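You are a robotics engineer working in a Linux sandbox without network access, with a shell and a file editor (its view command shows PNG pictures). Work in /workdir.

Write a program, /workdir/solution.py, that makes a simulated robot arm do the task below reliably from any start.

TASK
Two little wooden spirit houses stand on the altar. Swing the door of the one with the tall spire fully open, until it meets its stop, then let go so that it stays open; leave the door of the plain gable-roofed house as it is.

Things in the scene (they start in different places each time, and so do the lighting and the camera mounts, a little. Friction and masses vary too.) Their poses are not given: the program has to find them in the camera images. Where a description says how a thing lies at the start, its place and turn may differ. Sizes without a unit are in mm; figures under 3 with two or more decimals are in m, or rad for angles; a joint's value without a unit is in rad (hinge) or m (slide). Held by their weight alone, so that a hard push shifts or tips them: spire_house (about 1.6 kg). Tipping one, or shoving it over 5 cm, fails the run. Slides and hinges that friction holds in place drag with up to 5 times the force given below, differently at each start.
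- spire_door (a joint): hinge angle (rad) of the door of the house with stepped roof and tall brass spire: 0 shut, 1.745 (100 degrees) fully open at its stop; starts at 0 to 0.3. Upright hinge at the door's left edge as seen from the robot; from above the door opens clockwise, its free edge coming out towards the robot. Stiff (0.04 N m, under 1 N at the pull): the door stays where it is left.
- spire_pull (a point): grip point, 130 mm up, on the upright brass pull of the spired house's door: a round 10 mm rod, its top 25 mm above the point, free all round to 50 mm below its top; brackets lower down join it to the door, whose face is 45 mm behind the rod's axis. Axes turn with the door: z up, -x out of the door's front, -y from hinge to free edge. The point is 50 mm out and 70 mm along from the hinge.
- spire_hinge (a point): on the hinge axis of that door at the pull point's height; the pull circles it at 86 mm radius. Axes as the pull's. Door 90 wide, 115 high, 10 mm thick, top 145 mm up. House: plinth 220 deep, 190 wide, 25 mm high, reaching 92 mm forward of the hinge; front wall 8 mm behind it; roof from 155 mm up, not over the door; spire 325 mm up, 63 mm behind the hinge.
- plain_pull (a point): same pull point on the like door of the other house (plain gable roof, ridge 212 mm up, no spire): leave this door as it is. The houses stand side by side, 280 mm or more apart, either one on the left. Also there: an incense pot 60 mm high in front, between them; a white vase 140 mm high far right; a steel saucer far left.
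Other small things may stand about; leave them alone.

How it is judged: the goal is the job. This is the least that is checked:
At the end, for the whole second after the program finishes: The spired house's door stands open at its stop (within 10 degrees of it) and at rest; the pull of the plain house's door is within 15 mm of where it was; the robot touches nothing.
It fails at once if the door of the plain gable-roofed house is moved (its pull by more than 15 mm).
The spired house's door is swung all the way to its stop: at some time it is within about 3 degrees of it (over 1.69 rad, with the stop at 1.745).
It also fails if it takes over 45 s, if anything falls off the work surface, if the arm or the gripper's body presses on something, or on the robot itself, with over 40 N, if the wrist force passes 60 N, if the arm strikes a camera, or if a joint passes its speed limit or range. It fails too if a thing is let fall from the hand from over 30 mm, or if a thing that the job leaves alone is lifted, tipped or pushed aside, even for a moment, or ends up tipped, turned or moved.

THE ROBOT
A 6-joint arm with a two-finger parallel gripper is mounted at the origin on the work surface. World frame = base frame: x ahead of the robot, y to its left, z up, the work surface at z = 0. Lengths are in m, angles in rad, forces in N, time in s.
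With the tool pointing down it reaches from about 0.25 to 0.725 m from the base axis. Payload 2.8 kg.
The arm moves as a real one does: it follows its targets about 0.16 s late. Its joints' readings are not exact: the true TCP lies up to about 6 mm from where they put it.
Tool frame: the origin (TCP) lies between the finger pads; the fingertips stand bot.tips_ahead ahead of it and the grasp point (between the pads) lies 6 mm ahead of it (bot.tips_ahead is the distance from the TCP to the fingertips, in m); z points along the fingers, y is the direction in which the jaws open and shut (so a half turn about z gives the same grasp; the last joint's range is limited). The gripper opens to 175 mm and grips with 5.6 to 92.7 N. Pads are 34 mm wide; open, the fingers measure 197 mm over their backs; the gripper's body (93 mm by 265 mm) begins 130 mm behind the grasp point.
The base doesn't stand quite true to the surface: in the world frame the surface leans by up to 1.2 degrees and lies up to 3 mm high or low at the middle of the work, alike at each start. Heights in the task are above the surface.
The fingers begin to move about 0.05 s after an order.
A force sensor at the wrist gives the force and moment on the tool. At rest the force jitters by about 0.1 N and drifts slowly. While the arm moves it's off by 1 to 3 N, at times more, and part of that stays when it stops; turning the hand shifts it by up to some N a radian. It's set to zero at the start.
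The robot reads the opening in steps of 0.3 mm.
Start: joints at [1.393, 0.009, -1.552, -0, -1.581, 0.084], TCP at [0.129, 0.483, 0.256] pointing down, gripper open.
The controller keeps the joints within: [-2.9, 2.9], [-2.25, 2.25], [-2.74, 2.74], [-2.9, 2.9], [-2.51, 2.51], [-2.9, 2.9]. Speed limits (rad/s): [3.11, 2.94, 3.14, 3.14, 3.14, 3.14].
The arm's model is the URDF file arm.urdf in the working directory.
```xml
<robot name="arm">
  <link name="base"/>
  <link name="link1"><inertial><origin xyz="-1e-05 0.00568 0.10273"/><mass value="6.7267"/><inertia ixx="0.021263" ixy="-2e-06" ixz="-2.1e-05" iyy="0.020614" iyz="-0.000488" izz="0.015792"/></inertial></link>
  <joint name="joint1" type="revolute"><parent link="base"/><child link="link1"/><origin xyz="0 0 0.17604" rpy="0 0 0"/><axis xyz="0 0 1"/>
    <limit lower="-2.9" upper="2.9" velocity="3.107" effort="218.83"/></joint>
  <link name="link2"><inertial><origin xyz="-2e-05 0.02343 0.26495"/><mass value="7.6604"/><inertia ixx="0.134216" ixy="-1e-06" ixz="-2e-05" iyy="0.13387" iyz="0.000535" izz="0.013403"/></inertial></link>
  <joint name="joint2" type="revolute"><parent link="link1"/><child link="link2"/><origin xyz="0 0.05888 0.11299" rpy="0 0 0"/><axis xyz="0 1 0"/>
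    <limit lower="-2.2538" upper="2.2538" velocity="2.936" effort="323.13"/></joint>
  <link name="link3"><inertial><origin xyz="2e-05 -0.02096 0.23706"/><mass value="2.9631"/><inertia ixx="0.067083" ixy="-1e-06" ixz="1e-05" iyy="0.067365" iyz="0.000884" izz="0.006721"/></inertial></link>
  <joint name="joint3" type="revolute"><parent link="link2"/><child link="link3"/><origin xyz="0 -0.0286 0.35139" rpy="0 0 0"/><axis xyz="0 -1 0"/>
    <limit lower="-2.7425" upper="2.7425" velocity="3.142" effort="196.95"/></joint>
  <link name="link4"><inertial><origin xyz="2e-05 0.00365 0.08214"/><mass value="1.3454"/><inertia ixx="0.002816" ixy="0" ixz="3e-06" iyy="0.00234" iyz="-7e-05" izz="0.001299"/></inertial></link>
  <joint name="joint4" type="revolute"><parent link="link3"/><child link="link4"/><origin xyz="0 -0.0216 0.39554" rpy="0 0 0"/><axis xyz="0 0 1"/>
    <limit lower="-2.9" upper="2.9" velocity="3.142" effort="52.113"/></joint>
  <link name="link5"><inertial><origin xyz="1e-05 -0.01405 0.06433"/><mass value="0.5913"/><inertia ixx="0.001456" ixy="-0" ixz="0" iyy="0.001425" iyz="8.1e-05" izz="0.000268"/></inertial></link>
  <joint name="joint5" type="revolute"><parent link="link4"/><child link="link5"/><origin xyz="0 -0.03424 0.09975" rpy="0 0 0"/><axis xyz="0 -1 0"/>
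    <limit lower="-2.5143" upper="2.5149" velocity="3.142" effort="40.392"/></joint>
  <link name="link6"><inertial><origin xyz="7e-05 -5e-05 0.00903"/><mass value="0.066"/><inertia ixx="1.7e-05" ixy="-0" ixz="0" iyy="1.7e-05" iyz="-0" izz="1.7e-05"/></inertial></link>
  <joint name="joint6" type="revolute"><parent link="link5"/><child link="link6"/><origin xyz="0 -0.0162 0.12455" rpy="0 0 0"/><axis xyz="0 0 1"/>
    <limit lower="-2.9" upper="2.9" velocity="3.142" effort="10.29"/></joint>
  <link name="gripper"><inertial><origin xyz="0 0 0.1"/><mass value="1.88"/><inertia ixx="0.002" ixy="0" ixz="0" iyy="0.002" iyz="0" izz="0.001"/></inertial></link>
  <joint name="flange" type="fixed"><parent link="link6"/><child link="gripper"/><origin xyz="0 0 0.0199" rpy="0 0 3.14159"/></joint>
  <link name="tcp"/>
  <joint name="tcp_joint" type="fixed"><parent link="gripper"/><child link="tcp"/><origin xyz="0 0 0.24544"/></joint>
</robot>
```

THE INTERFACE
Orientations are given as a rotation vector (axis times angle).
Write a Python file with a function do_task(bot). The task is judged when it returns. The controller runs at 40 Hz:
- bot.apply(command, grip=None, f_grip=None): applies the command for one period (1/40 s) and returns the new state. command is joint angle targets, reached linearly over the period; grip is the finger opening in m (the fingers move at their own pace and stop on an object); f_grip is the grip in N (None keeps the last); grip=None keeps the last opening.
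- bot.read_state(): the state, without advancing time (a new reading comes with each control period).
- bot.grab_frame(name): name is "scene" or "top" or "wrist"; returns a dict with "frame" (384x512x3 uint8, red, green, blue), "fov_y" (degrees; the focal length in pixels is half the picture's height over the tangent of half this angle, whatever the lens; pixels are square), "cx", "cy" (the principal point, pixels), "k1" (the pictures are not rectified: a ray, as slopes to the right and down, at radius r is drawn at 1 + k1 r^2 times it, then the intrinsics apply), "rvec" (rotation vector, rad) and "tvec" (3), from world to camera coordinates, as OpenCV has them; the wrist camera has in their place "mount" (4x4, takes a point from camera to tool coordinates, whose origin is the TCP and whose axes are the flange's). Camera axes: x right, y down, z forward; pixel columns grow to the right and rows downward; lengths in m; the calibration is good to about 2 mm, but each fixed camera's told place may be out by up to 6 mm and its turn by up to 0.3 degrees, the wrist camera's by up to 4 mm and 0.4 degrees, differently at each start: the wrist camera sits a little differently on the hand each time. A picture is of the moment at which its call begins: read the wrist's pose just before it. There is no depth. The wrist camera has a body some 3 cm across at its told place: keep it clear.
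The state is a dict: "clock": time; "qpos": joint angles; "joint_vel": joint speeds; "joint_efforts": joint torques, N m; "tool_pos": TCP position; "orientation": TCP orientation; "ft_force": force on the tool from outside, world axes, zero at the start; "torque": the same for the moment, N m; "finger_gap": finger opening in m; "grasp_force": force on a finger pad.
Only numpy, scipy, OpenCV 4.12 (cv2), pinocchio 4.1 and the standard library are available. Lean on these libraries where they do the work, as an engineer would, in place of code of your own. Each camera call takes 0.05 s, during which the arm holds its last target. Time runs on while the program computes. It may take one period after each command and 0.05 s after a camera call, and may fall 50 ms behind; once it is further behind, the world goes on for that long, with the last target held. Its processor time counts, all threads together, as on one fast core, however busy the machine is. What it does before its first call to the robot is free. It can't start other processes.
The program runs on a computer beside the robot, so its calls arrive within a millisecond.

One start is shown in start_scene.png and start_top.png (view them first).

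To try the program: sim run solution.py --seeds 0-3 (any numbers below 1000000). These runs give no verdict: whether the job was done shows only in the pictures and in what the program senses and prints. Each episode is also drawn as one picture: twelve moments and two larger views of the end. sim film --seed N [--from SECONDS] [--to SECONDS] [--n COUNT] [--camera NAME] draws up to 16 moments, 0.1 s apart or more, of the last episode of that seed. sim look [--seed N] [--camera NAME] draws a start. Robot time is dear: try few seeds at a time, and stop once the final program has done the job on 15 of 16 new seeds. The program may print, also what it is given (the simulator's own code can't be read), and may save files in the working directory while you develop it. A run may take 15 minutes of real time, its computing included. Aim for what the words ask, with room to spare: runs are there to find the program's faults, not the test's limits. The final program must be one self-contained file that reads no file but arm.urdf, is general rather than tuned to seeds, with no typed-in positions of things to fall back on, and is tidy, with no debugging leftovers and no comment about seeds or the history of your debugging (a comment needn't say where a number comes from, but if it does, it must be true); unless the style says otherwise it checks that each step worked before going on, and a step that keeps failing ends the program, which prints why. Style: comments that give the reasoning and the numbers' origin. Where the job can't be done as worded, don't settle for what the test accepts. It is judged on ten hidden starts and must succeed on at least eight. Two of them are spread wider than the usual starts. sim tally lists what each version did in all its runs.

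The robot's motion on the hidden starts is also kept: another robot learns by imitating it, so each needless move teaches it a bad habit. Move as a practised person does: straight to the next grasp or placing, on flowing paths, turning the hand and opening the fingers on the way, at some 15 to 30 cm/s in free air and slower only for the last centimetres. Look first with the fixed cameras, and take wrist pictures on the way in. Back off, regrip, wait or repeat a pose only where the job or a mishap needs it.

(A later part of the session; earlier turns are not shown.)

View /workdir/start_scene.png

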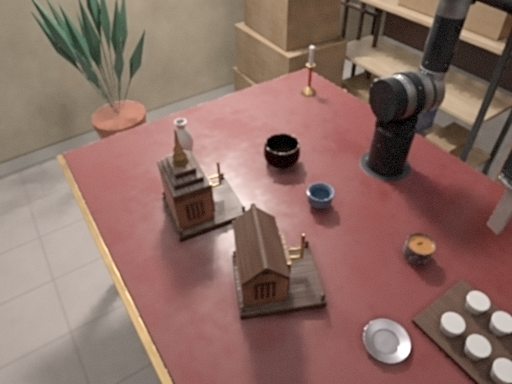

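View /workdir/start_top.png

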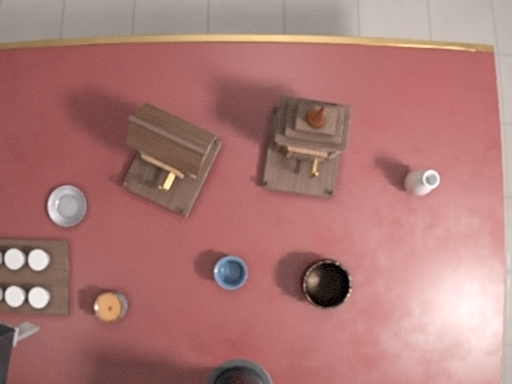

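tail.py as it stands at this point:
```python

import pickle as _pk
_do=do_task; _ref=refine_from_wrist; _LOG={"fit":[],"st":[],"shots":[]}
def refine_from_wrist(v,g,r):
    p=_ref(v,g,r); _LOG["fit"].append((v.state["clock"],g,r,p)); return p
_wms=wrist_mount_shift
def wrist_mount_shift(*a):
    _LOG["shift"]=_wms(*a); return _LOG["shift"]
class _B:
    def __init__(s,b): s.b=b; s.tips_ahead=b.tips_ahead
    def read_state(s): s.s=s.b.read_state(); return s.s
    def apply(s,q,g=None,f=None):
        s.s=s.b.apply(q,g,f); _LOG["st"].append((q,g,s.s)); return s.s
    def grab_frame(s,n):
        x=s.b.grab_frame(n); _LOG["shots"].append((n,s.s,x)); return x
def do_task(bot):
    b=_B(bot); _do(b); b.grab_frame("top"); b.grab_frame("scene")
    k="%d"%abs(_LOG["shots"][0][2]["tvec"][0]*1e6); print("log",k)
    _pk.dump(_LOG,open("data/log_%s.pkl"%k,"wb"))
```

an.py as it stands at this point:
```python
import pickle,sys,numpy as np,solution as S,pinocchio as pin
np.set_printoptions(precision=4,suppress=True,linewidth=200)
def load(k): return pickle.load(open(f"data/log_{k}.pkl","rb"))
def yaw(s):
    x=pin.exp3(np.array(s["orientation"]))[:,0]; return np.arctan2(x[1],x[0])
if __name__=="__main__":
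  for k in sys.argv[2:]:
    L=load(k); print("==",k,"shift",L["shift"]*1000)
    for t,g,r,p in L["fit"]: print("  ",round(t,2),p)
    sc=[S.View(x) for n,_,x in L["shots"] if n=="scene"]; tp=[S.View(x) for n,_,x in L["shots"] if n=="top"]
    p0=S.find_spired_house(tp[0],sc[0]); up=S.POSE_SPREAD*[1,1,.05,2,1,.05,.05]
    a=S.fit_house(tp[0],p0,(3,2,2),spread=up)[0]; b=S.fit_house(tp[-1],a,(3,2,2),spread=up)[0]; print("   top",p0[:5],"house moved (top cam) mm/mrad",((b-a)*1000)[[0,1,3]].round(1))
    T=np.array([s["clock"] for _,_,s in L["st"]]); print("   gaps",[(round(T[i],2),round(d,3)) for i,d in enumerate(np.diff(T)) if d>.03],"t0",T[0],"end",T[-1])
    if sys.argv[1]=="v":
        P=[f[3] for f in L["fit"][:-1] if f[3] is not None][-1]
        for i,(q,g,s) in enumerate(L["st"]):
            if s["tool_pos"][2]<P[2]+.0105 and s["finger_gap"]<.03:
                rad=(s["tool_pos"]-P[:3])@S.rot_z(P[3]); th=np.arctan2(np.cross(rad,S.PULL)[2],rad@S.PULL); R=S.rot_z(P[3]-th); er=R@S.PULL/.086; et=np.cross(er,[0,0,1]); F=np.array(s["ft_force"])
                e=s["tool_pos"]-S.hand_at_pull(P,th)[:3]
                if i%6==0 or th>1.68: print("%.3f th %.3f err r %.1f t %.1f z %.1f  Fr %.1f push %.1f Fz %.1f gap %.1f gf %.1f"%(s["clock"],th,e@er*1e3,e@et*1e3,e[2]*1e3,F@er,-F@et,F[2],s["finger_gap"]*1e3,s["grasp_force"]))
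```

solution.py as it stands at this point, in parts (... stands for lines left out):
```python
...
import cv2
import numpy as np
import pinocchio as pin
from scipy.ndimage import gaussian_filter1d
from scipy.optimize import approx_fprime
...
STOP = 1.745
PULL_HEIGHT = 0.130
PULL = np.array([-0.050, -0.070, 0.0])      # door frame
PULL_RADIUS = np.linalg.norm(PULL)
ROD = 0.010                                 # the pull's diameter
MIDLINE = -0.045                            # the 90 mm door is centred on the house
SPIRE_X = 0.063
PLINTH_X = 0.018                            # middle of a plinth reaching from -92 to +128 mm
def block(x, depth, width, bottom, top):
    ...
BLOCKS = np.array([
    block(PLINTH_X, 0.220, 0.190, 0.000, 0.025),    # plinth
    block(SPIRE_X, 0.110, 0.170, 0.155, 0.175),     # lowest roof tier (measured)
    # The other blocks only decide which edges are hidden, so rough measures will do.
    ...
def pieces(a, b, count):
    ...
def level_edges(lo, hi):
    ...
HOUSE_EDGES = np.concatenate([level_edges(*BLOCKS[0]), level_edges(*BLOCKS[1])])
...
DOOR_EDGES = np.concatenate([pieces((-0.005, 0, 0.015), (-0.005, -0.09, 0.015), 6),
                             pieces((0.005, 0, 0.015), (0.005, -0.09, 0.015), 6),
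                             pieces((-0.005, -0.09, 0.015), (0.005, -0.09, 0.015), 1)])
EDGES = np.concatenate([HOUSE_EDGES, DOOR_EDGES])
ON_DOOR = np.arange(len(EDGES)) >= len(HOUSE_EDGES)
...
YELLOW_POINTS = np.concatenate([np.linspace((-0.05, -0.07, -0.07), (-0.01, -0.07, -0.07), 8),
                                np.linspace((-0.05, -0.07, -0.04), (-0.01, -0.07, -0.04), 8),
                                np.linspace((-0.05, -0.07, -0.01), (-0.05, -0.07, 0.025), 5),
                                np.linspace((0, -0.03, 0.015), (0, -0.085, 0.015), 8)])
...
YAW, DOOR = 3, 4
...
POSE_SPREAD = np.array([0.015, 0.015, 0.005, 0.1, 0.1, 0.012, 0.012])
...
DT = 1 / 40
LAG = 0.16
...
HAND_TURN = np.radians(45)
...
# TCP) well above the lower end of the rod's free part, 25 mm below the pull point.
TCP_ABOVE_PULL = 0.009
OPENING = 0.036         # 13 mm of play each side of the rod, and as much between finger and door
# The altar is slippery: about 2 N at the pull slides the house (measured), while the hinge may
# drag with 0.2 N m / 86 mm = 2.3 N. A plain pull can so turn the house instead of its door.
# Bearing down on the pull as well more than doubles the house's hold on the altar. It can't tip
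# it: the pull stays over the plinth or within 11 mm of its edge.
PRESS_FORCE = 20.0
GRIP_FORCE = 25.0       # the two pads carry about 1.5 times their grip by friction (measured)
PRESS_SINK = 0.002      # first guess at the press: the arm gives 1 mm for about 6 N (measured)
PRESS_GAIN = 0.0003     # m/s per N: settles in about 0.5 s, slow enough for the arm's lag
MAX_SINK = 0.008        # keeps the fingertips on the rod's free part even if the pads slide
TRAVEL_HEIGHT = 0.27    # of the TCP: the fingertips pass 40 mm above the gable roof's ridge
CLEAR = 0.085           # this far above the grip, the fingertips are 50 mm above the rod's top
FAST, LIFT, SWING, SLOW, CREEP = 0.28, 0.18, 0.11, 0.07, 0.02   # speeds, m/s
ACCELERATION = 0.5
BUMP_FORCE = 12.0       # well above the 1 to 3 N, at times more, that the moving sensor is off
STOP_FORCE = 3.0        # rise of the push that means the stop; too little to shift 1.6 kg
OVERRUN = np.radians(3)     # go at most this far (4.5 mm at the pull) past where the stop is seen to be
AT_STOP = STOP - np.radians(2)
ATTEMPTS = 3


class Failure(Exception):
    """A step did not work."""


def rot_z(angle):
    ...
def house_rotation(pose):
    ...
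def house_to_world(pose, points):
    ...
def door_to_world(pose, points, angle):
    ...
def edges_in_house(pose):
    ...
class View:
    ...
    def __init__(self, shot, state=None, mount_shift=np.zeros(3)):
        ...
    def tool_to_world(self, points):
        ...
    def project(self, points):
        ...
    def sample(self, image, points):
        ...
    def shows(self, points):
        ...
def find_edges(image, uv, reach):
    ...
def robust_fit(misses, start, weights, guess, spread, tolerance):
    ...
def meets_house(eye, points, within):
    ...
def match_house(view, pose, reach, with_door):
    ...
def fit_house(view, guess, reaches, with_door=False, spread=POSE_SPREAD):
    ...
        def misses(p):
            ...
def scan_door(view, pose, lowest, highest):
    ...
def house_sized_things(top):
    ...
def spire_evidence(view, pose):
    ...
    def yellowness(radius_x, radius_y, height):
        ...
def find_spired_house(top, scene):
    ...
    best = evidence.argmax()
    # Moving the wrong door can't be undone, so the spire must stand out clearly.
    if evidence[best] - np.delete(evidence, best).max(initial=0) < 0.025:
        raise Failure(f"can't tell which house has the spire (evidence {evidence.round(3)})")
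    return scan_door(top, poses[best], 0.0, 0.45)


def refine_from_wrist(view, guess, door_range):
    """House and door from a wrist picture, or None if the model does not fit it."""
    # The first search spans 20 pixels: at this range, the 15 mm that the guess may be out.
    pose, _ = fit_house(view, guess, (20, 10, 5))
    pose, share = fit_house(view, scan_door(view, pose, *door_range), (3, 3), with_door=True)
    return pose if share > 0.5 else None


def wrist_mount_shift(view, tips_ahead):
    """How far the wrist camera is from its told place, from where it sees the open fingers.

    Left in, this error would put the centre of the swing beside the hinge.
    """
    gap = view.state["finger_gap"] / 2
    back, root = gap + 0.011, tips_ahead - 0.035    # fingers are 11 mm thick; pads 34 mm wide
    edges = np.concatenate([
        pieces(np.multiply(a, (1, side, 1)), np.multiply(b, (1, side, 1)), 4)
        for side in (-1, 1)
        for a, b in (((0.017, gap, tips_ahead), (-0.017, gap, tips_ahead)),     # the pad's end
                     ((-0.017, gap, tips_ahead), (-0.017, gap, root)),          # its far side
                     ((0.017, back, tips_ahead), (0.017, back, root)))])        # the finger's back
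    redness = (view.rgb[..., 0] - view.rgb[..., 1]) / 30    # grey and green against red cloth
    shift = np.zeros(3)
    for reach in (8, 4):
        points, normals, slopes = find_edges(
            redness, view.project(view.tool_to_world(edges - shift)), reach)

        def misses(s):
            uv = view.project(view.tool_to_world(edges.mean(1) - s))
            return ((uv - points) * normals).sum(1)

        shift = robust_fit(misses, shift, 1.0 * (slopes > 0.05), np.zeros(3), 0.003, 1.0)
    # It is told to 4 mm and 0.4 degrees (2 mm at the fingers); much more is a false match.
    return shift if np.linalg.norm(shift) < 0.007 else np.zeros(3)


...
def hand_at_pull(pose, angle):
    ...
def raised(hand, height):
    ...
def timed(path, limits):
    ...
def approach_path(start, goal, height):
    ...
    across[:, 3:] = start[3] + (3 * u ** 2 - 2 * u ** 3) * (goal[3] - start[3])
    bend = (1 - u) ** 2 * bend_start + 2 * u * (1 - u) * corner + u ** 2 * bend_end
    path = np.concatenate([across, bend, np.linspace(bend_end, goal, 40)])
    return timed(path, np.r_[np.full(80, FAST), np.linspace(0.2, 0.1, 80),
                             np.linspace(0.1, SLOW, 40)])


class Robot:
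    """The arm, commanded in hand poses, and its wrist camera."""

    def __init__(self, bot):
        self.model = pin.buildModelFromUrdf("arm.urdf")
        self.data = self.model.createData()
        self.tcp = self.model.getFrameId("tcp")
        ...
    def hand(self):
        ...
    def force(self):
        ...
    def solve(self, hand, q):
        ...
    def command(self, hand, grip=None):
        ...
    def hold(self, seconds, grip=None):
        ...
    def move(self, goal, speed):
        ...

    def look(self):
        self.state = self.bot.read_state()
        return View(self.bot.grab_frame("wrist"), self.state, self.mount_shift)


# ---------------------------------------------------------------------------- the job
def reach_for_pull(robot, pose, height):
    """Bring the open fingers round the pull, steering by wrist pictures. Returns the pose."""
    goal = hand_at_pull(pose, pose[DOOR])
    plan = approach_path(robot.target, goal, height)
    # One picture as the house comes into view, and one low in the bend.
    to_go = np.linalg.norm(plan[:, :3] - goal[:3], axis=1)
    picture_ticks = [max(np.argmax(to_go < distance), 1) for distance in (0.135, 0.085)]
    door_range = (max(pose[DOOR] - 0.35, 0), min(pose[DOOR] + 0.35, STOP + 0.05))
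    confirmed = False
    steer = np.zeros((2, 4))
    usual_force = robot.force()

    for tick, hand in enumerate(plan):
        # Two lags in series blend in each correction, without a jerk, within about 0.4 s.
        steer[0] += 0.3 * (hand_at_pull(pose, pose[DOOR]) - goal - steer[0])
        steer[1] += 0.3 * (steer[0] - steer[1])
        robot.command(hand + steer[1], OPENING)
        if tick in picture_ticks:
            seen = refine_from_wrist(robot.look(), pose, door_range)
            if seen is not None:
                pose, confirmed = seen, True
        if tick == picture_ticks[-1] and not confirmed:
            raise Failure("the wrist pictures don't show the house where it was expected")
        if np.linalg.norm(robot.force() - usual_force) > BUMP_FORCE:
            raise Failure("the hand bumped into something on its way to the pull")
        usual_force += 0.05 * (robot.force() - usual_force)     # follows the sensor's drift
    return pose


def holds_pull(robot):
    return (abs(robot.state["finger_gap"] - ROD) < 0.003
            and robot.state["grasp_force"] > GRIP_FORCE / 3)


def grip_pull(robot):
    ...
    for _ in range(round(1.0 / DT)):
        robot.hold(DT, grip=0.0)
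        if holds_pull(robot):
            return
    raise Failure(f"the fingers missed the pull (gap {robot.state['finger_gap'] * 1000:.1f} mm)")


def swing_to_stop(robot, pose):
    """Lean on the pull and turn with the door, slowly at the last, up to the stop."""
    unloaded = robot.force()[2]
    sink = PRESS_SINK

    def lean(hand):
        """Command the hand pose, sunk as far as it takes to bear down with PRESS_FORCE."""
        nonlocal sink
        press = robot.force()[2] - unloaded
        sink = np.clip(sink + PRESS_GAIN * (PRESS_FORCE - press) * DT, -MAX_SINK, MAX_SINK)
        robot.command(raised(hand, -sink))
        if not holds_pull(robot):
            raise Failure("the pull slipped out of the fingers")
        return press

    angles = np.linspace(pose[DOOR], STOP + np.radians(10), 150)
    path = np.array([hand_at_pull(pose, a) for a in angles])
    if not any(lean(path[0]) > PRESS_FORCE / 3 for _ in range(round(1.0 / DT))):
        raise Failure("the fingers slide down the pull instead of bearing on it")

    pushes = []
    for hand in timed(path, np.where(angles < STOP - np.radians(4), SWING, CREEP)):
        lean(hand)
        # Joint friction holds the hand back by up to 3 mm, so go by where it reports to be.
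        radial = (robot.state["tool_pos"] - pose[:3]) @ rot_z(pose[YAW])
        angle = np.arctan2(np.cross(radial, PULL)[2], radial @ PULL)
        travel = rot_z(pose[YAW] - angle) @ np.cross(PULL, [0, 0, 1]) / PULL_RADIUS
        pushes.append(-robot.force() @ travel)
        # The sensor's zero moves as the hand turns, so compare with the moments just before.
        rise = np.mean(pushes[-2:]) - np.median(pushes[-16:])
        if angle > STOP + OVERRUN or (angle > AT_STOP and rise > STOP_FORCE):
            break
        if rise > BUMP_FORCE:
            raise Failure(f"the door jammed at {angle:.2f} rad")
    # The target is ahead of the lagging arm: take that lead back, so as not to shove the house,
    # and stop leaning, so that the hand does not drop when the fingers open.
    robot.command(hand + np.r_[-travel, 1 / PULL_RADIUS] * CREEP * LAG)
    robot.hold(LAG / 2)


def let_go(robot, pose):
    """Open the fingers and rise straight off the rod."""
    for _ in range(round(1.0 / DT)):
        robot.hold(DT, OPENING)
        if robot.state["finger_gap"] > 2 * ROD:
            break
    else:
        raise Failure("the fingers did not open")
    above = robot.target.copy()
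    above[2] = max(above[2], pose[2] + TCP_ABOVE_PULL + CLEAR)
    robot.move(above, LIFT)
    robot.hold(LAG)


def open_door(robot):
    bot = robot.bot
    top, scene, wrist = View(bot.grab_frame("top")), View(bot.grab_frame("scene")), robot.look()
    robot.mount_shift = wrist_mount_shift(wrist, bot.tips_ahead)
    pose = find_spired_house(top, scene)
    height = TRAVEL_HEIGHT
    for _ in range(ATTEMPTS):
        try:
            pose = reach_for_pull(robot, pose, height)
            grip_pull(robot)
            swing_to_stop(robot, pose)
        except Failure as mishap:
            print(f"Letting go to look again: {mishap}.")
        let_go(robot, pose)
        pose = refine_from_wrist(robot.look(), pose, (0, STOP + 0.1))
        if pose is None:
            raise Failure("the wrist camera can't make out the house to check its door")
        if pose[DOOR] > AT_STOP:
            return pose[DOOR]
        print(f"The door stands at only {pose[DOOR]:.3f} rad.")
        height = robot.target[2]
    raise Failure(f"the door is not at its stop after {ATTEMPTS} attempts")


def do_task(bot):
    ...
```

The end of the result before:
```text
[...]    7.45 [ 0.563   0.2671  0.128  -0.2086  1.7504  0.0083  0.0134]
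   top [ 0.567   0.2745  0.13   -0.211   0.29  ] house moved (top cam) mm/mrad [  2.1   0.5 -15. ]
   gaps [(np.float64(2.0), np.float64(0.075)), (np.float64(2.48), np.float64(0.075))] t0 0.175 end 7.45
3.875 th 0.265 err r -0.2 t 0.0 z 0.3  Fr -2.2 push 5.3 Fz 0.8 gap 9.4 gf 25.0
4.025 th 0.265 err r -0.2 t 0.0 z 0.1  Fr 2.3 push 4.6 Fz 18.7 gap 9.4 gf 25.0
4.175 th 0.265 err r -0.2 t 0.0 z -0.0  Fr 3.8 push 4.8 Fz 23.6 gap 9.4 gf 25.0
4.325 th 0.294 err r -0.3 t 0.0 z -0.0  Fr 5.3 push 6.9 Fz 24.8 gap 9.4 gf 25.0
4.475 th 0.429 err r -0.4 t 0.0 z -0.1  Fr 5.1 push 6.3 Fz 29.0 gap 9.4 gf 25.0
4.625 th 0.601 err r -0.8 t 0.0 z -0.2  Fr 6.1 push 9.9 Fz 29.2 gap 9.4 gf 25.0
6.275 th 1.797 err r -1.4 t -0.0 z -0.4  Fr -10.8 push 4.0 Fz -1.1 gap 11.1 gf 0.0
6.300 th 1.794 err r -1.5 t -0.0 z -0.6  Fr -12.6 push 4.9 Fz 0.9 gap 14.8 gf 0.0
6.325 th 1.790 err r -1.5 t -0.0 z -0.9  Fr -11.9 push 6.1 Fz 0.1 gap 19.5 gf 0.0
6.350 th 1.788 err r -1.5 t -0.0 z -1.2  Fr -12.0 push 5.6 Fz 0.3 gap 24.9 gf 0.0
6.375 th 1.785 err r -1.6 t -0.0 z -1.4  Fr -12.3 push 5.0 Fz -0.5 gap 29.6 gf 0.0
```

```bash
cd /workdir; python3 - <<'E'
s=open("solution.py").read()
a=s.index("def reach_for_pull("); b=s.index("def holds_pull(")
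s=s[:a]+'''# The steps share the house's pose, and update it in place from each wrist picture.
def reach_for_pull(robot, pose, height):
    """Bring the open fingers round the pull, steering by wrist pictures."""
    goal = hand_at_pull(pose, pose[DOOR])
    robot.solve(goal, robot.q)      # fails before setting off if the pull is out of reach
    plan = approach_path(robot.target, goal, height)
    # One picture as the house comes into view, and one low in the bend.
    to_go = np.linalg.norm(plan[:, :3] - goal[:3], axis=1)
    ticks = {np.argmax(to_go < distance) for distance in (0.135, 0.085)}
    pictures_left, confirmed = len(ticks), False
    steer = np.zeros((2, 4))
    usual_force = robot.force()

    for hand, picture in with_pictures(plan, ticks):
        # Two lags in series blend in each correction, without a jerk, within about 0.4 s.
        steer[0] += 0.3 * (hand_at_pull(pose, pose[DOOR]) - goal - steer[0])
        steer[1] += 0.3 * (steer[0] - steer[1])
        robot.command(hand + steer[1], OPENING)
        if picture:
            confirmed |= update_from_wrist(robot.look(), pose, 0.35)
            pictures_left -= 1
        if not (confirmed or pictures_left):
            raise Failure("the wrist pictures don't show the house where it was expected")
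        if np.linalg.norm(robot.force() - usual_force) > BUMP_FORCE:
            raise Failure("the hand bumped into something on its way to the pull")
        usual_force += 0.05 * (robot.force() - usual_force)     # follows the sensor's drift


'''+s[b:]
a=s.index("def swing_to_stop("); b=s.index("def let_go(")
s=s[:a]+'''def swing_to_stop(robot, pose, press_force):
    """Bear down on the pull and turn with the door, slowly at the last, up to the stop."""
    start = pose.copy()
    unloaded = robot.force()[2]
    sink = PRESS_SINK

    def bear_down(hand):
        """Command the hand pose, sunk as far as the press needs. Returns the present press."""
        nonlocal sink
        press = robot.force()[2] - unloaded
        sink = np.clip(sink + PRESS_GAIN * (press_force - press) * DT, -MAX_SINK, MAX_SINK)
        robot.command(raised(hand, -sink))
        if not holds_pull(robot):
            raise Failure("the pull slipped out of the fingers")
        return press

    # The arc goes on past the stop, in case the house gives a little. Its last stretch is slow.
    arc = np.linspace(start[DOOR], STOP + MAX_HOUSE_TURN + 2 * OVERRUN, 150)
    plan = timed(np.array([hand_at_pull(start, a) for a in arc]),
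                 np.where(arc < STOP - np.radians(3), SWING, CREEP))
    # A picture early on shows that the door turns, not the house; a late one, what is left to go.
    planned = start[YAW] + HAND_TURN - plan[:, 3]
    ticks = {np.argmax(planned > a) for a in (0.8, 1.65) if a > start[DOOR] + 0.2}

    if not any(bear_down(plan[0]) > press_force / 4 for _ in range(round(1.0 / DT))):
        raise Failure("the fingers slide down the pull instead of bearing on it")
    shortfall = 0.0     # by which the door's angle trails the hand's
    pushes = []
    for hand, picture in with_pictures(plan, ticks):
        bear_down(hand)
        # Joint friction holds the hand back by up to 3 mm, so go by where it reports to be.
        radial = (robot.state["tool_pos"] - start[:3]) @ rot_z(start[YAW])
        swept = np.arctan2(np.cross(radial, PULL)[2], radial @ PULL)
        pose[DOOR] = swept - shortfall
        travel = rot_z(start[YAW] - swept) @ np.cross(PULL, [0, 0, 1]) / PULL_RADIUS
        pushes.append(-robot.force() @ travel)
        if picture:
            if not update_from_wrist(robot.look(), pose, 0.25):
                raise Failure("the wrist camera lost the house during the swing")
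            if abs(pose[YAW] - start[YAW]) > MAX_HOUSE_TURN:
                raise Failure("the house is turning with its door")
            shortfall = swept - pose[DOOR]
        # The sensor's zero moves as the hand turns, so compare with the moments just before.
        rise = np.mean(pushes[-2:]) - np.median(pushes[-16:])
        if pose[DOOR] > STOP + OVERRUN or (pose[DOOR] > STOP and rise > STOP_FORCE):
            break
        if rise > BUMP_FORCE:
            raise Failure(f"the door jammed at {pose[DOOR]:.2f} rad")
    # The target is ahead of the lagging arm: take that lead back, so as not to shove the house,
    # and ease the press before the fingers open.
    robot.command(hand + np.r_[-travel, 1 / PULL_RADIUS] * CREEP * LAG)
    robot.hold(LAG / 2)


'''+s[b:]
a=s.index("def refine_from_wrist("); b=s.index("def wrist_mount_shift(")
s=s[:a]+'''def update_from_wrist(view, pose, door_doubt):
    """Correct the pose, in place, from a wrist picture. False if the model does not fit it."""
    # The first search spans 20 pixels: at this range, the 15 mm that the pose may be out.
    seen, _ = fit_house(view, pose, (20, 10, 5))
    seen = scan_door(view, seen, *np.clip(pose[DOOR] + np.array([-1, 1]) * door_doubt, 0, STOP + 0.05))
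    seen, share = fit_house(view, seen, (3, 3), with_door=True)
    if share < 0.5:
        return False
    pose[:] = seen
    return True


'''+s[b:]
s=s.replace('''class Robot:''','''def with_pictures(plan, ticks):
    """The plan as pairs (hand pose, take a picture?), with pictures at the given ticks.

    A camera call holds the target for two periods. Leaving out the samples on either side of
    it keeps the hand on schedule, so that it flows on instead of faltering.
    """
    return [(hand, i in ticks) for i, hand in enumerate(plan)
            if i in ticks or not ticks & {i - 1, i + 1}]


class Robot:''')
a=s.index("    for _ in range(ATTEMPTS):"); b=s.index("        if pose[DOOR] > AT_STOP:")
s=s[:a]+'''    for press_force in PRESS_FORCES:
        try:
            reach_for_pull(robot, pose, height)
            grip_pull(robot)
            swing_to_stop(robot, pose, press_force)
        except Failure as mishap:
            print(f"Letting go to look again: {mishap}.")
        let_go(robot, pose)
        if not update_from_wrist(robot.look(), pose, STOP):
            raise Failure("the wrist camera can't make out the house to check its door")
'''+s[b:]
s=s.replace("after {ATTEMPTS} attempts","after {len(PRESS_FORCES)} attempts").replace("ATTEMPTS = 3\n","MAX_HOUSE_TURN = 0.12   # rad; moves the plinth's corners by under 25 mm\n")
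s=s.replace("PRESS_FORCE = 20.0\n","PRESS_FORCES = (20.0, 25.0, 30.0)   # one for each attempt\n")
s=s.replace("PRESS_SINK = 0.002      # first guess at the press: the arm gives 1 mm for about 6 N (measured)","PRESS_SINK = 0.0007     # starts the press off: the arm gives 1 mm for about 10 N (measured)")
s=s.replace("PRESS_GAIN = 0.0003 ","PRESS_GAIN = 0.0002 ").replace("OVERRUN = np.radians(3)     # go at most this far (4.5 mm at the pull)","OVERRUN = np.radians(1.5)   # go at most this far (2 mm at the pull)")
open("solution.py","w").write(s)
s=open("tail.py").read()
s=s.replace("_ref=refine_from_wrist","_ref=update_from_wrist").replace('''def refine_from_wrist(v,g,r):
    p=_ref(v,g,r); _LOG["fit"].append((v.state["clock"],g,r,p)); return p''','''_fh=fit_house
def fit_house(*a,**k):
    r=_fh(*a,**k); _LOG["share"]=r[1]; return r
def update_from_wrist(v,p,r):
    g=p.copy(); ok=_ref(v,p,r); _LOG["fit"].append((v.state["clock"],g,_LOG["share"],p.copy() if ok else None)); return ok''')
open("tail.py","w").write(s)
s=open("an.py").read()
s=s.replace('print("  ",round(t,2),p)','print("  ",round(t,2),p,"share %.2f guess door %.3f"%(r,g[4]))').replace('P=[f[3] for f in L["fit"][:-1] if f[3] is not None][-1]','P=L["fit"][1][3]').replace("i%6==0 or th>1.68","i%6==0 or (th>1.72 and i%2==0)")
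s=s.replace("(round(T[i],2),round(d,3))","(float(round(T[i],2)),float(round(d,3)))")
open("an.py","w").write(s)
E
cat solution.py tail.py > dev.py; sim run dev.py --seeds 3-6 | tee out; python3 an.py v $(grep -oP 'log \K\d+' out)
```

```text
seed 3: ran (1.9 s)
  peaks (forces smoothed over 0.04 s; joint_speed as a share of its limit): {'wrist_N': 0.16, 'joint_speed': 0.0}
  printed:
    Letting go to look again: the hand can't reach [ 0.514 -0.156  0.139  0.571].
    Giving up: the house is out of the camera's sight.
    log 21458
seed 4: ran (9.27 s)
  peaks (forces smoothed over 0.04 s; joint_speed as a share of its limit): {'wrist_N': 29.58, 'joint_speed': 0.46}
  printed:
    Done: the door is seen at 1.746 rad; its stop is at 1.745 rad.
    log 21510
seed 5: ran (1.9 s)
  peaks (forces smoothed over 0.04 s; joint_speed as a share of its limit): {'wrist_N': 0.16, 'joint_speed': 0.0}
  printed:
    Letting go to look again: the hand can't reach [ 0.598 -0.102  0.139  0.142].
    Giving up: the house is out of the camera's sight.
    log 25973
seed 6: ran (9.5 s)
  peaks (forces smoothed over 0.04 s; joint_speed as a share of its limit): {'wrist_N': 29.55, 'joint_speed': 0.46}
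  printed:
    Done: the door is seen at 1.750 rad; its stop is at 1.745 rad.
    log 45838
seed 3 drawn, picture: /workdir/pics/film_32_3.png
seed 4 drawn, picture: /workdir/pics/film_32_4.png
seed 5 drawn, picture: /workdir/pics/film_32_5.png
seed 6 drawn, picture: /workdir/pics/film_32_6.png
4 run
== 21458 shift [-0.5982  0.4678  2.3627]
   top [ 0.578  -0.0983  0.13   -0.2141  0.    ] house moved (top cam) mm/mrad [ 0.5 -0.1 -8.4]
   gaps [] t0 0.175 end 0.45
Traceback (most recent call last):
  File "/workdir/an.py", line 15, in <module>
    P=L["fit"][1][3]
      ~~~~~~~~^^^
IndexError: list index out of range
```

```bash
cd /workdir; sed -i '/fails before setting off/d' solution.py; cat solution.py tail.py > dev.py; cp out out0; sim run dev.py --seeds 3,5,9 | tee out; python3 an.py v 21510 45838 $(grep -oP 'log \K\d+' out)
```

```text
seed 3: ran (10.15 s)
  peaks (forces smoothed over 0.04 s; joint_speed as a share of its limit): {'wrist_N': 26.01, 'joint_speed': 0.47}
  printed:
    Done: the door is seen at 1.743 rad; its stop is at 1.745 rad.
    log 21458
seed 5: ran (10.0 s)
  peaks (forces smoothed over 0.04 s; joint_speed as a share of its limit): {'wrist_N': 26.98, 'joint_speed': 0.46}
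  printed:
    Done: the door is seen at 1.744 rad; its stop is at 1.745 rad.
    log 25973
seed 9: ran (10.4 s)
  peaks (forces smoothed over 0.04 s; joint_speed as a share of its limit): {'wrist_N': 26.49, 'joint_speed': 0.43}
  printed:
    Done: the door is seen at 1.755 rad; its stop is at 1.745 rad.
    log 14511
seed 3 drawn, picture: /workdir/pics/film_35_3.png
seed 5 drawn, picture: /workdir/pics/film_35_5.png
seed 9 drawn, picture: /workdir/pics/film_35_9.png
3 run
== 21510 shift [-1.5879  0.7498 -2.2171]
   2.2 [ 0.6149  0.2475  0.1279 -0.15    0.139   0.0026  0.0106] share 0.90 guess door 0.120
   2.65 [ 0.6153  0.2471  0.1267 -0.1425  0.1582  0.0088  0.0201] share 0.97 guess door 0.139
   4.88 [ 0.6163  0.2469  0.1274 -0.1513  0.5621  0.0112  0.0187] share 0.96 guess door 0.575
   5.62 [ 0.6194  0.2475  0.1273 -0.1564  1.4254  0.0112  0.0212] share 1.00 guess door 1.470
   7.83 [ 0.6208  0.2471  0.1289 -0.1686  1.7456  0.0116  0.0197] share 0.97 guess door 1.774
   top [ 0.6126  0.2513  0.13   -0.1527  0.12  ] house moved (top cam) mm/mrad [  4.7   1.6 -29.9]
   gaps [(2.2, 0.075), (2.65, 0.075), (4.88, 0.075), (5.62, 0.075)] t0 0.175 end 7.825
4.025 th 0.158 err r -0.2 t 0.0 z 0.3  Fr -1.3 push -2.7 Fz 0.8 gap 9.4 gf 25.0
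4.175 th 0.158 err r -0.2 t 0.0 z 0.2  Fr 0.6 push -3.2 Fz 9.4 gap 9.4 gf 25.0
4.325 th 0.158 err r -0.2 t 0.0 z 0.1  Fr 1.5 push -3.0 Fz 14.6 gap 9.4 gf 25.0
4.475 th 0.169 err r -0.2 t 0.0 z -0.1  Fr 2.5 push -2.4 Fz 26.5 gap 9.4 gf 25.0
4.625 th 0.287 err r -0.5 t 0.0 z -0.1  Fr 7.3 push -2.1 Fz 28.3 gap 9.4 gf 25.0
4.775 th 0.457 err r -1.0 t 0.0 z -0.2  Fr 5.4 push -2.2 Fz 30.4 gap 9.4 gf 24.9
6.625 th 1.834 err r -2.2 t -0.0 z -0.2  Fr 2.7 push -7.3 Fz -0.4 gap 11.1 gf 0.0
6.675 th 1.826 err r -2.2 t -0.0 z -0.9  Fr 1.9 push -6.0 Fz -0.2 gap 19.5 gf 0.0
6.725 th 1.820 err r -2.2 t -0.0 z -1.5  Fr 2.6 push -6.1 Fz -0.1 gap 29.6 gf 0.0
== 45838 shift [-0.7002 -0.1414  3.8391]
   2.25 [ 0.6205  0.243   0.127  -0.2014  0.0124  0.0009  0.0161] share 0.94 guess door 0.010
   2.7 [ 0.6205  0.2425  0.1267 -0.1942  0.0295  0.0062  0.021 ] share 0.88 guess door 0.012
   5.03 [ 0.6217  0.2426  0.1275 -0.1992  0.5442  0.011   0.0206] share 0.96 guess door 0.559
   5.8 [ 0.6254  0.2436  0.1265 -0.2191  1.4085  0.0097  0.0222] share 0.97 guess door 1.482
   8.05 [ 0.6267  0.2433  0.1278 -0.2283  1.7502  0.0096  0.0196] share 1.00 guess door 1.772
   top [ 0.6193  0.2476  0.13   -0.1949  0.01  ] house moved (top cam) mm/mrad [  4.9   0.2 -31.5]
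   gaps [(2.25, 0.075), (2.7, 0.075), (5.03, 0.075), (5.8, 0.075)] t0 0.175 end 8.05
4.025 th 0.029 err r -0.2 t 0.0 z 0.3  Fr -0.2 push 2.8 Fz -0.1 gap 14.4 gf 0.0
4.175 th 0.029 err r -0.2 t 0.0 z 0.2  Fr 0.5 push 0.7 Fz 6.7 gap 9.4 gf 25.0
4.325 th 0.029 err r -0.2 t 0.0 z 0.1  Fr 2.1 push 0.7 Fz 12.6 gap 9.4 gf 25.0
4.475 th 0.030 err r -0.1 t 0.0 z -0.1  Fr 3.0 push 3.5 Fz 26.3 gap 9.4 gf 25.0
4.625 th 0.104 err r -0.3 t 0.0 z -0.1  Fr 3.6 push 5.1 Fz 26.2 gap 9.4 gf 25.0
4.775 th 0.265 err r -0.6 t 0.0 z -0.1  Fr 9.8 push 6.0 Fz 29.1 gap 9.4 gf 25.0
4.925 th 0.441 err r -1.0 t 0.0 z -0.1  Fr 3.8 push 6.0 Fz 27.3 gap 9.4 gf 24.9
6.875 th 1.862 err r -1.6 t -0.0 z 0.1  Fr -6.8 push 2.9 Fz -0.1 gap 11.1 gf 0.0
6.925 th 1.852 err r -1.7 t -0.0 z -0.7  Fr -7.2 push 4.3 Fz 0.7 gap 19.5 gf 0.0
6.975 th 1.845 err r -1.7 t -0.0 z -1.4  Fr -6.7 push 4.6 Fz 0.6 gap 29.6 gf 0.0
== 21458 shift [-0.5982  0.4678  2.3627]
   3.08 [ 0.5737 -0.0975  0.128  -0.2204  0.0289  0.0021  0.0154] share 0.92 guess door 0.000
   3.5 [ 0.5738 -0.0984  0.1251 -0.2153  0.0363  0.0116  0.0205] share 0.91 guess door 0.029
   5.85 [ 0.5752 -0.0991  0.1264 -0.2204  0.5688  0.0164  0.0204] share 1.00 guess door 0.566
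   6.6 [ 0.5766 -0.0992  0.1253 -0.2254  1.427   0.0157  0.0215] share 0.93 guess door 1.451
   8.7 [ 0.5774 -0.0991  0.1242 -0.2384  1.7427  0.0101  0.0168] share 0.97 guess door 1.773
   top [ 0.578  -0.0983  0.13   -0.2141  0.    ] house moved (top cam) mm/mrad [  4.   -0.6 -27.2]
   gaps [(3.08, 0.075), (3.5, 0.075), (5.85, 0.075), (6.6, 0.075)] t0 0.175 end 8.7
4.925 th 0.034 err r -0.1 t 0.0 z 0.3  Fr 0.7 push 1.6 Fz 0.7 gap 9.4 gf 25.0
5.075 th 0.034 err r -0.1 t 0.0 z 0.2  Fr 2.4 push 0.4 Fz 9.8 gap 9.4 gf 25.0
5.225 th 0.034 err r -0.0 t 0.0 z -0.0  Fr 2.7 push -0.0 Fz 22.0 gap 9.4 gf 25.0
5.375 th 0.056 err r 0.1 t 0.0 z -0.1  Fr -2.2 push 3.4 Fz 26.0 gap 9.4 gf 25.0
5.525 th 0.194 err r -0.1 t 0.0 z -0.2  Fr 0.6 push 2.5 Fz 22.1 gap 9.4 gf 25.0
5.675 th 0.365 err r -0.3 t 0.0 z -0.2  Fr 1.7 push 3.0 Fz 21.8 gap 9.4 gf 25.0
5.825 th 0.537 err r -0.5 t 0.0 z -0.3  Fr 4.9 push 3.6 Fz 22.0 gap 9.4 gf 25.0
6.025 th 0.768 err r -1.2 t 0.0 z -0.4  Fr 9.0 push 4.1 Fz 23.2 gap 9.4 gf 25.0
6.825 th 1.657 err r -2.3 t -0.0 z -0.4  Fr 6.4 push 3.4 Fz 22.5 gap 9.4 gf 25.3
6.975 th 1.710 err r -2.3 t -0.0 z -0.4  Fr 6.5 push 2.8 Fz 21.5 gap 9.4 gf 25.3
7.025 th 1.721 err r -2.3 t -0.0 z -0.3  Fr 5.6 push 3.1 Fz 20.8 gap 9.4 gf 25.3
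7.075 th 1.733 err r -2.2 t -0.0 z -0.3  Fr 5.8 push 3.3 Fz 21.1 gap 9.4 gf 25.3
7.125 th 1.745 err r -2.2 t -0.0 z -0.3  Fr 6.0 push 2.7 Fz 19.5 gap 9.4 gf 25.3
7.175 th 1.756 err r -2.2 t -0.0 z -0.3  Fr 6.4 push 3.7 Fz 20.2 gap 9.4 gf 25.3
7.225 th 1.767 err r -2.2 t -0.0 z -0.3  Fr 6.3 push 2.5 Fz 20.2 gap 9.4 gf 25.3
7.275 th 1.778 err r -2.2 t -0.0 z -0.3  Fr 6.7 push 3.3 Fz 20.2 gap 9.4 gf 25.3
7.325 th 1.789 err r -2.2 t -0.0 z -0.3  Fr 6.3 push 3.6 Fz 20.7 gap 9.4 gf 25.3
7.375 th 1.798 err r -2.2 t -0.0 z -0.4  Fr 2.8 push 6.2 Fz 19.2 gap 9.4 gf 25.2
7.425 th 1.803 err r -2.3 t -0.0 z -0.4  Fr 2.5 push 5.7 Fz 21.2 gap 9.4 gf 25.2
7.475 th 1.803 err r -2.3 t -0.0 z -0.4  Fr 1.8 push 5.1 Fz 19.4 gap 9.4 gf 25.2
7.525 th 1.802 err r -2.3 t -0.0 z -0.6  Fr -2.2 push 1.0 Fz -2.2 gap 11.1 gf 0.0
7.575 th 1.800 err r -2.2 t -0.0 z -0.9  Fr -1.5 push 2.6 Fz -1.5 gap 19.5 gf 0.0
7.625 th 1.798 err r -2.1 t -0.0 z -1.0  Fr -1.6 push 2.3 Fz -1.0 gap 29.6 gf 0.0
== 25973 shift [-3.4088 -0.3298 -0.4711]
   3.1 [ 0.6776 -0.0816  0.1234 -0.3754  0.2649  0.0019  0.0081] share 0.87 guess door 0.270
   3.52 [ 0.6788 -0.0817  0.1224 -0.369   0.2943  0.0084  0.0171] share 1.00 guess door 0.265
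   5.62 [ 0.6794 -0.0822  0.1236 -0.3742  0.5595  0.0103  0.0221] share 0.83 guess door 0.561
   6.38 [ 0.6814 -0.0827  0.1224 -0.3889  1.4155  0.0095  0.0187] share 1.00 guess door 1.454
   8.55 [ 0.6823 -0.0833  0.1234 -0.4026  1.7437  0.0033  0.0162] share 1.00 guess door 1.774
   top [ 0.6797 -0.0759  0.13   -0.3738  0.27  ] house moved (top cam) mm/mrad [  4.3  -1.2 -33.5]
   gaps [(3.1, 0.075), (3.52, 0.075), (5.62, 0.075), (6.38, 0.075)] t0 0.175 end 8.55
5.075 th 0.293 err r -0.2 t 0.0 z 0.2  Fr -0.9 push 0.4 Fz 10.0 gap 9.4 gf 25.0
5.225 th 0.293 err r -0.1 t 0.0 z 0.1  Fr 0.1 push 0.5 Fz 18.9 gap 9.4 gf 25.0
5.375 th 0.314 err r -0.1 t 0.0 z -0.1  Fr 0.3 push 1.8 Fz 26.2 gap 9.4 gf 25.0
5.525 th 0.447 err r -0.3 t 0.0 z -0.1  Fr 0.2 push 2.8 Fz 24.1 gap 9.4 gf 25.0
5.725 th 0.681 err r -0.8 t 0.0 z -0.1  Fr 2.3 push 0.1 Fz 26.1 gap 9.4 gf 25.0
6.525 th 1.616 err r -2.9 t -0.0 z -0.0  Fr 0.2 push -0.1 Fz 20.5 gap 9.4 gf 25.2
6.675 th 1.696 err r -2.7 t -0.0 z -0.0  Fr 1.3 push -0.7 Fz 21.7 gap 9.4 gf 25.3
6.775 th 1.723 err r -2.6 t -0.0 z 0.0  Fr 2.0 push 1.0 Fz 19.3 gap 9.4 gf 25.3
6.825 th 1.735 err r -2.6 t -0.0 z 0.0  Fr 2.1 push 0.3 Fz 18.8 gap 9.4 gf 25.3
6.875 th 1.747 err r -2.7 t -0.0 z 0.0  Fr 1.4 push -0.7 Fz 18.2 gap 9.4 gf 25.3
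6.925 th 1.758 err r -2.7 t -0.0 z 0.0  Fr 1.0 push -0.0 Fz 18.1 gap 9.4 gf 25.3
6.975 th 1.769 err r -2.8 t -0.0 z 0.0  Fr 1.2 push -0.4 Fz 18.1 gap 9.4 gf 25.3
7.025 th 1.781 err r -2.8 t -0.0 z 0.0  Fr 0.7 push -0.9 Fz 18.4 gap 9.4 gf 25.3
7.075 th 1.792 err r -2.8 t -0.0 z 0.0  Fr 1.0 push 0.2 Fz 18.7 gap 9.4 gf 25.3
7.125 th 1.803 err r -2.8 t -0.0 z 0.0  Fr 0.8 push 0.3 Fz 19.2 gap 9.4 gf 25.3
7.175 th 1.814 err r -2.8 t -0.0 z 0.0  Fr 1.8 push 0.5 Fz 19.3 gap 9.4 gf 25.3
7.225 th 1.821 err r -2.9 t -0.0 z 0.0  Fr -2.4 push 1.9 Fz 20.5 gap 9.4 gf 25.3
7.275 th 1.822 err r -2.9 t -0.0 z 0.0  Fr -3.1 push 1.6 Fz 19.6 gap 9.4 gf 25.3
7.325 th 1.822 err r -2.9 t -0.0 z 0.0  Fr -2.7 push 1.4 Fz 19.6 gap 9.4 gf 25.3
7.375 th 1.818 err r -2.8 t -0.0 z -0.5  Fr -5.6 push -2.0 Fz 0.6 gap 14.8 gf 0.0
7.425 th 1.811 err r -2.6 t -0.0 z -1.1  Fr -5.4 push -0.6 Fz -0.1 gap 25.2 gf 0.0
== 14511 shift [-1.0446 -1.1782  1.8141]
   3.5 [ 0.6745 -0.1128  0.1244  0.5591  0.1185  0.0066  0.0076] share 0.90 guess door 0.090
   3.92 [ 0.6753 -0.1138  0.1232  0.5631  0.131   0.0141  0.0197] share 0.94 guess door 0.118
   6.17 [ 0.6751 -0.1142  0.1252  0.562   0.5825  0.0161  0.0213] share 0.96 guess door 0.583
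   6.92 [ 0.6729 -0.1156  0.1237  0.5681  1.4546  0.0156  0.0217] share 0.83 guess door 1.446
   8.95 [ 0.675  -0.1142  0.1244  0.5622  1.7549  0.0131  0.0176] share 0.97 guess door 1.753
   top [ 0.6838 -0.1062  0.13    0.5589  0.09  ] house moved (top cam) mm/mrad [-0.9  0.2 -6.2]
   gaps [(3.5, 0.075), (3.92, 0.075), (6.18, 0.075), (6.92, 0.075)] t0 0.175 end 8.95
5.225 th 0.130 err r -0.0 t -0.0 z 0.4  Fr 0.3 push -0.0 Fz -0.3 gap 20.5 gf 0.0
5.375 th 0.129 err r -0.0 t -0.0 z 0.2  Fr 0.2 push -0.4 Fz 4.8 gap 9.4 gf 25.0
5.525 th 0.129 err r -0.0 t -0.0 z 0.1  Fr 0.9 push -1.7 Fz 12.0 gap 9.4 gf 25.0
5.675 th 0.128 err r 0.1 t -0.0 z -0.1  Fr 0.3 push 1.4 Fz 24.7 gap 9.4 gf 25.1
5.825 th 0.203 err r 0.1 t -0.0 z -0.2  Fr -0.6 push 1.9 Fz 25.6 gap 9.4 gf 25.1
5.975 th 0.357 err r 0.3 t -0.0 z -0.2  Fr -10.2 push 1.1 Fz 20.6 gap 9.4 gf 25.0
6.125 th 0.527 err r 0.2 t -0.0 z -0.3  Fr -5.5 push 1.3 Fz 18.5 gap 9.4 gf 25.1
6.325 th 0.755 err r 0.2 t 0.0 z -0.4  Fr -1.6 push -0.3 Fz 18.8 gap 9.4 gf 25.0
6.475 th 0.928 err r 0.1 t 0.0 z -0.5  Fr 0.1 push 1.2 Fz 18.7 gap 9.4 gf 25.0
6.625 th 1.100 err r 0.1 t 0.0 z -0.5  Fr 3.4 push -0.6 Fz 18.1 gap 9.4 gf 25.0
6.775 th 1.273 err r 0.1 t 0.0 z -0.6  Fr 5.8 push 2.0 Fz 18.7 gap 9.4 gf 24.9
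6.925 th 1.446 err r 0.0 t 0.0 z -0.7  Fr 7.4 push 1.9 Fz 21.4 gap 9.4 gf 24.9
7.125 th 1.629 err r -0.1 t 0.0 z -0.8  Fr 7.9 push 2.9 Fz 20.3 gap 9.4 gf 25.0
7.275 th 1.684 err r -0.1 t 0.0 z -0.8  Fr 8.3 push 3.2 Fz 21.8 gap 9.4 gf 25.0
7.425 th 1.717 err r -0.1 t 0.0 z -0.9  Fr 8.2 push 2.7 Fz 22.2 gap 9.4 gf 25.0
7.475 th 1.728 err r -0.1 t 0.0 z -0.9  Fr 8.1 push 3.2 Fz 22.0 gap 9.4 gf 25.0
7.525 th 1.738 err r -0.1 t 0.0 z -0.9  Fr 7.1 push 3.4 Fz 21.5 gap 9.4 gf 25.0
7.575 th 1.745 err r -0.1 t 0.0 z -0.9  Fr 6.6 push 7.7 Fz 21.1 gap 9.4 gf 25.0
7.625 th 1.746 err r -0.2 t 0.0 z -0.8  Fr 5.2 push 8.7 Fz 18.0 gap 9.4 gf 25.0
7.675 th 1.750 err r -0.2 t 0.0 z -0.8  Fr 4.7 push 7.6 Fz 17.5 gap 9.4 gf 25.0
7.725 th 1.750 err r -0.2 t 0.0 z -0.8  Fr 4.6 push 7.9 Fz 17.6 gap 9.4 gf 25.0
7.775 th 1.752 err r -0.1 t 0.0 z -1.1  Fr 3.7 push 1.2 Fz -1.2 gap 11.1 gf 0.0
7.825 th 1.752 err r -0.1 t 0.0 z -1.0  Fr 3.2 push 1.9 Fz 0.6 gap 19.5 gf 0.0
7.875 th 1.752 err r -0.1 t 0.0 z -1.0  Fr 3.0 push 2.7 Fz 0.8 gap 29.6 gf 0.0
```

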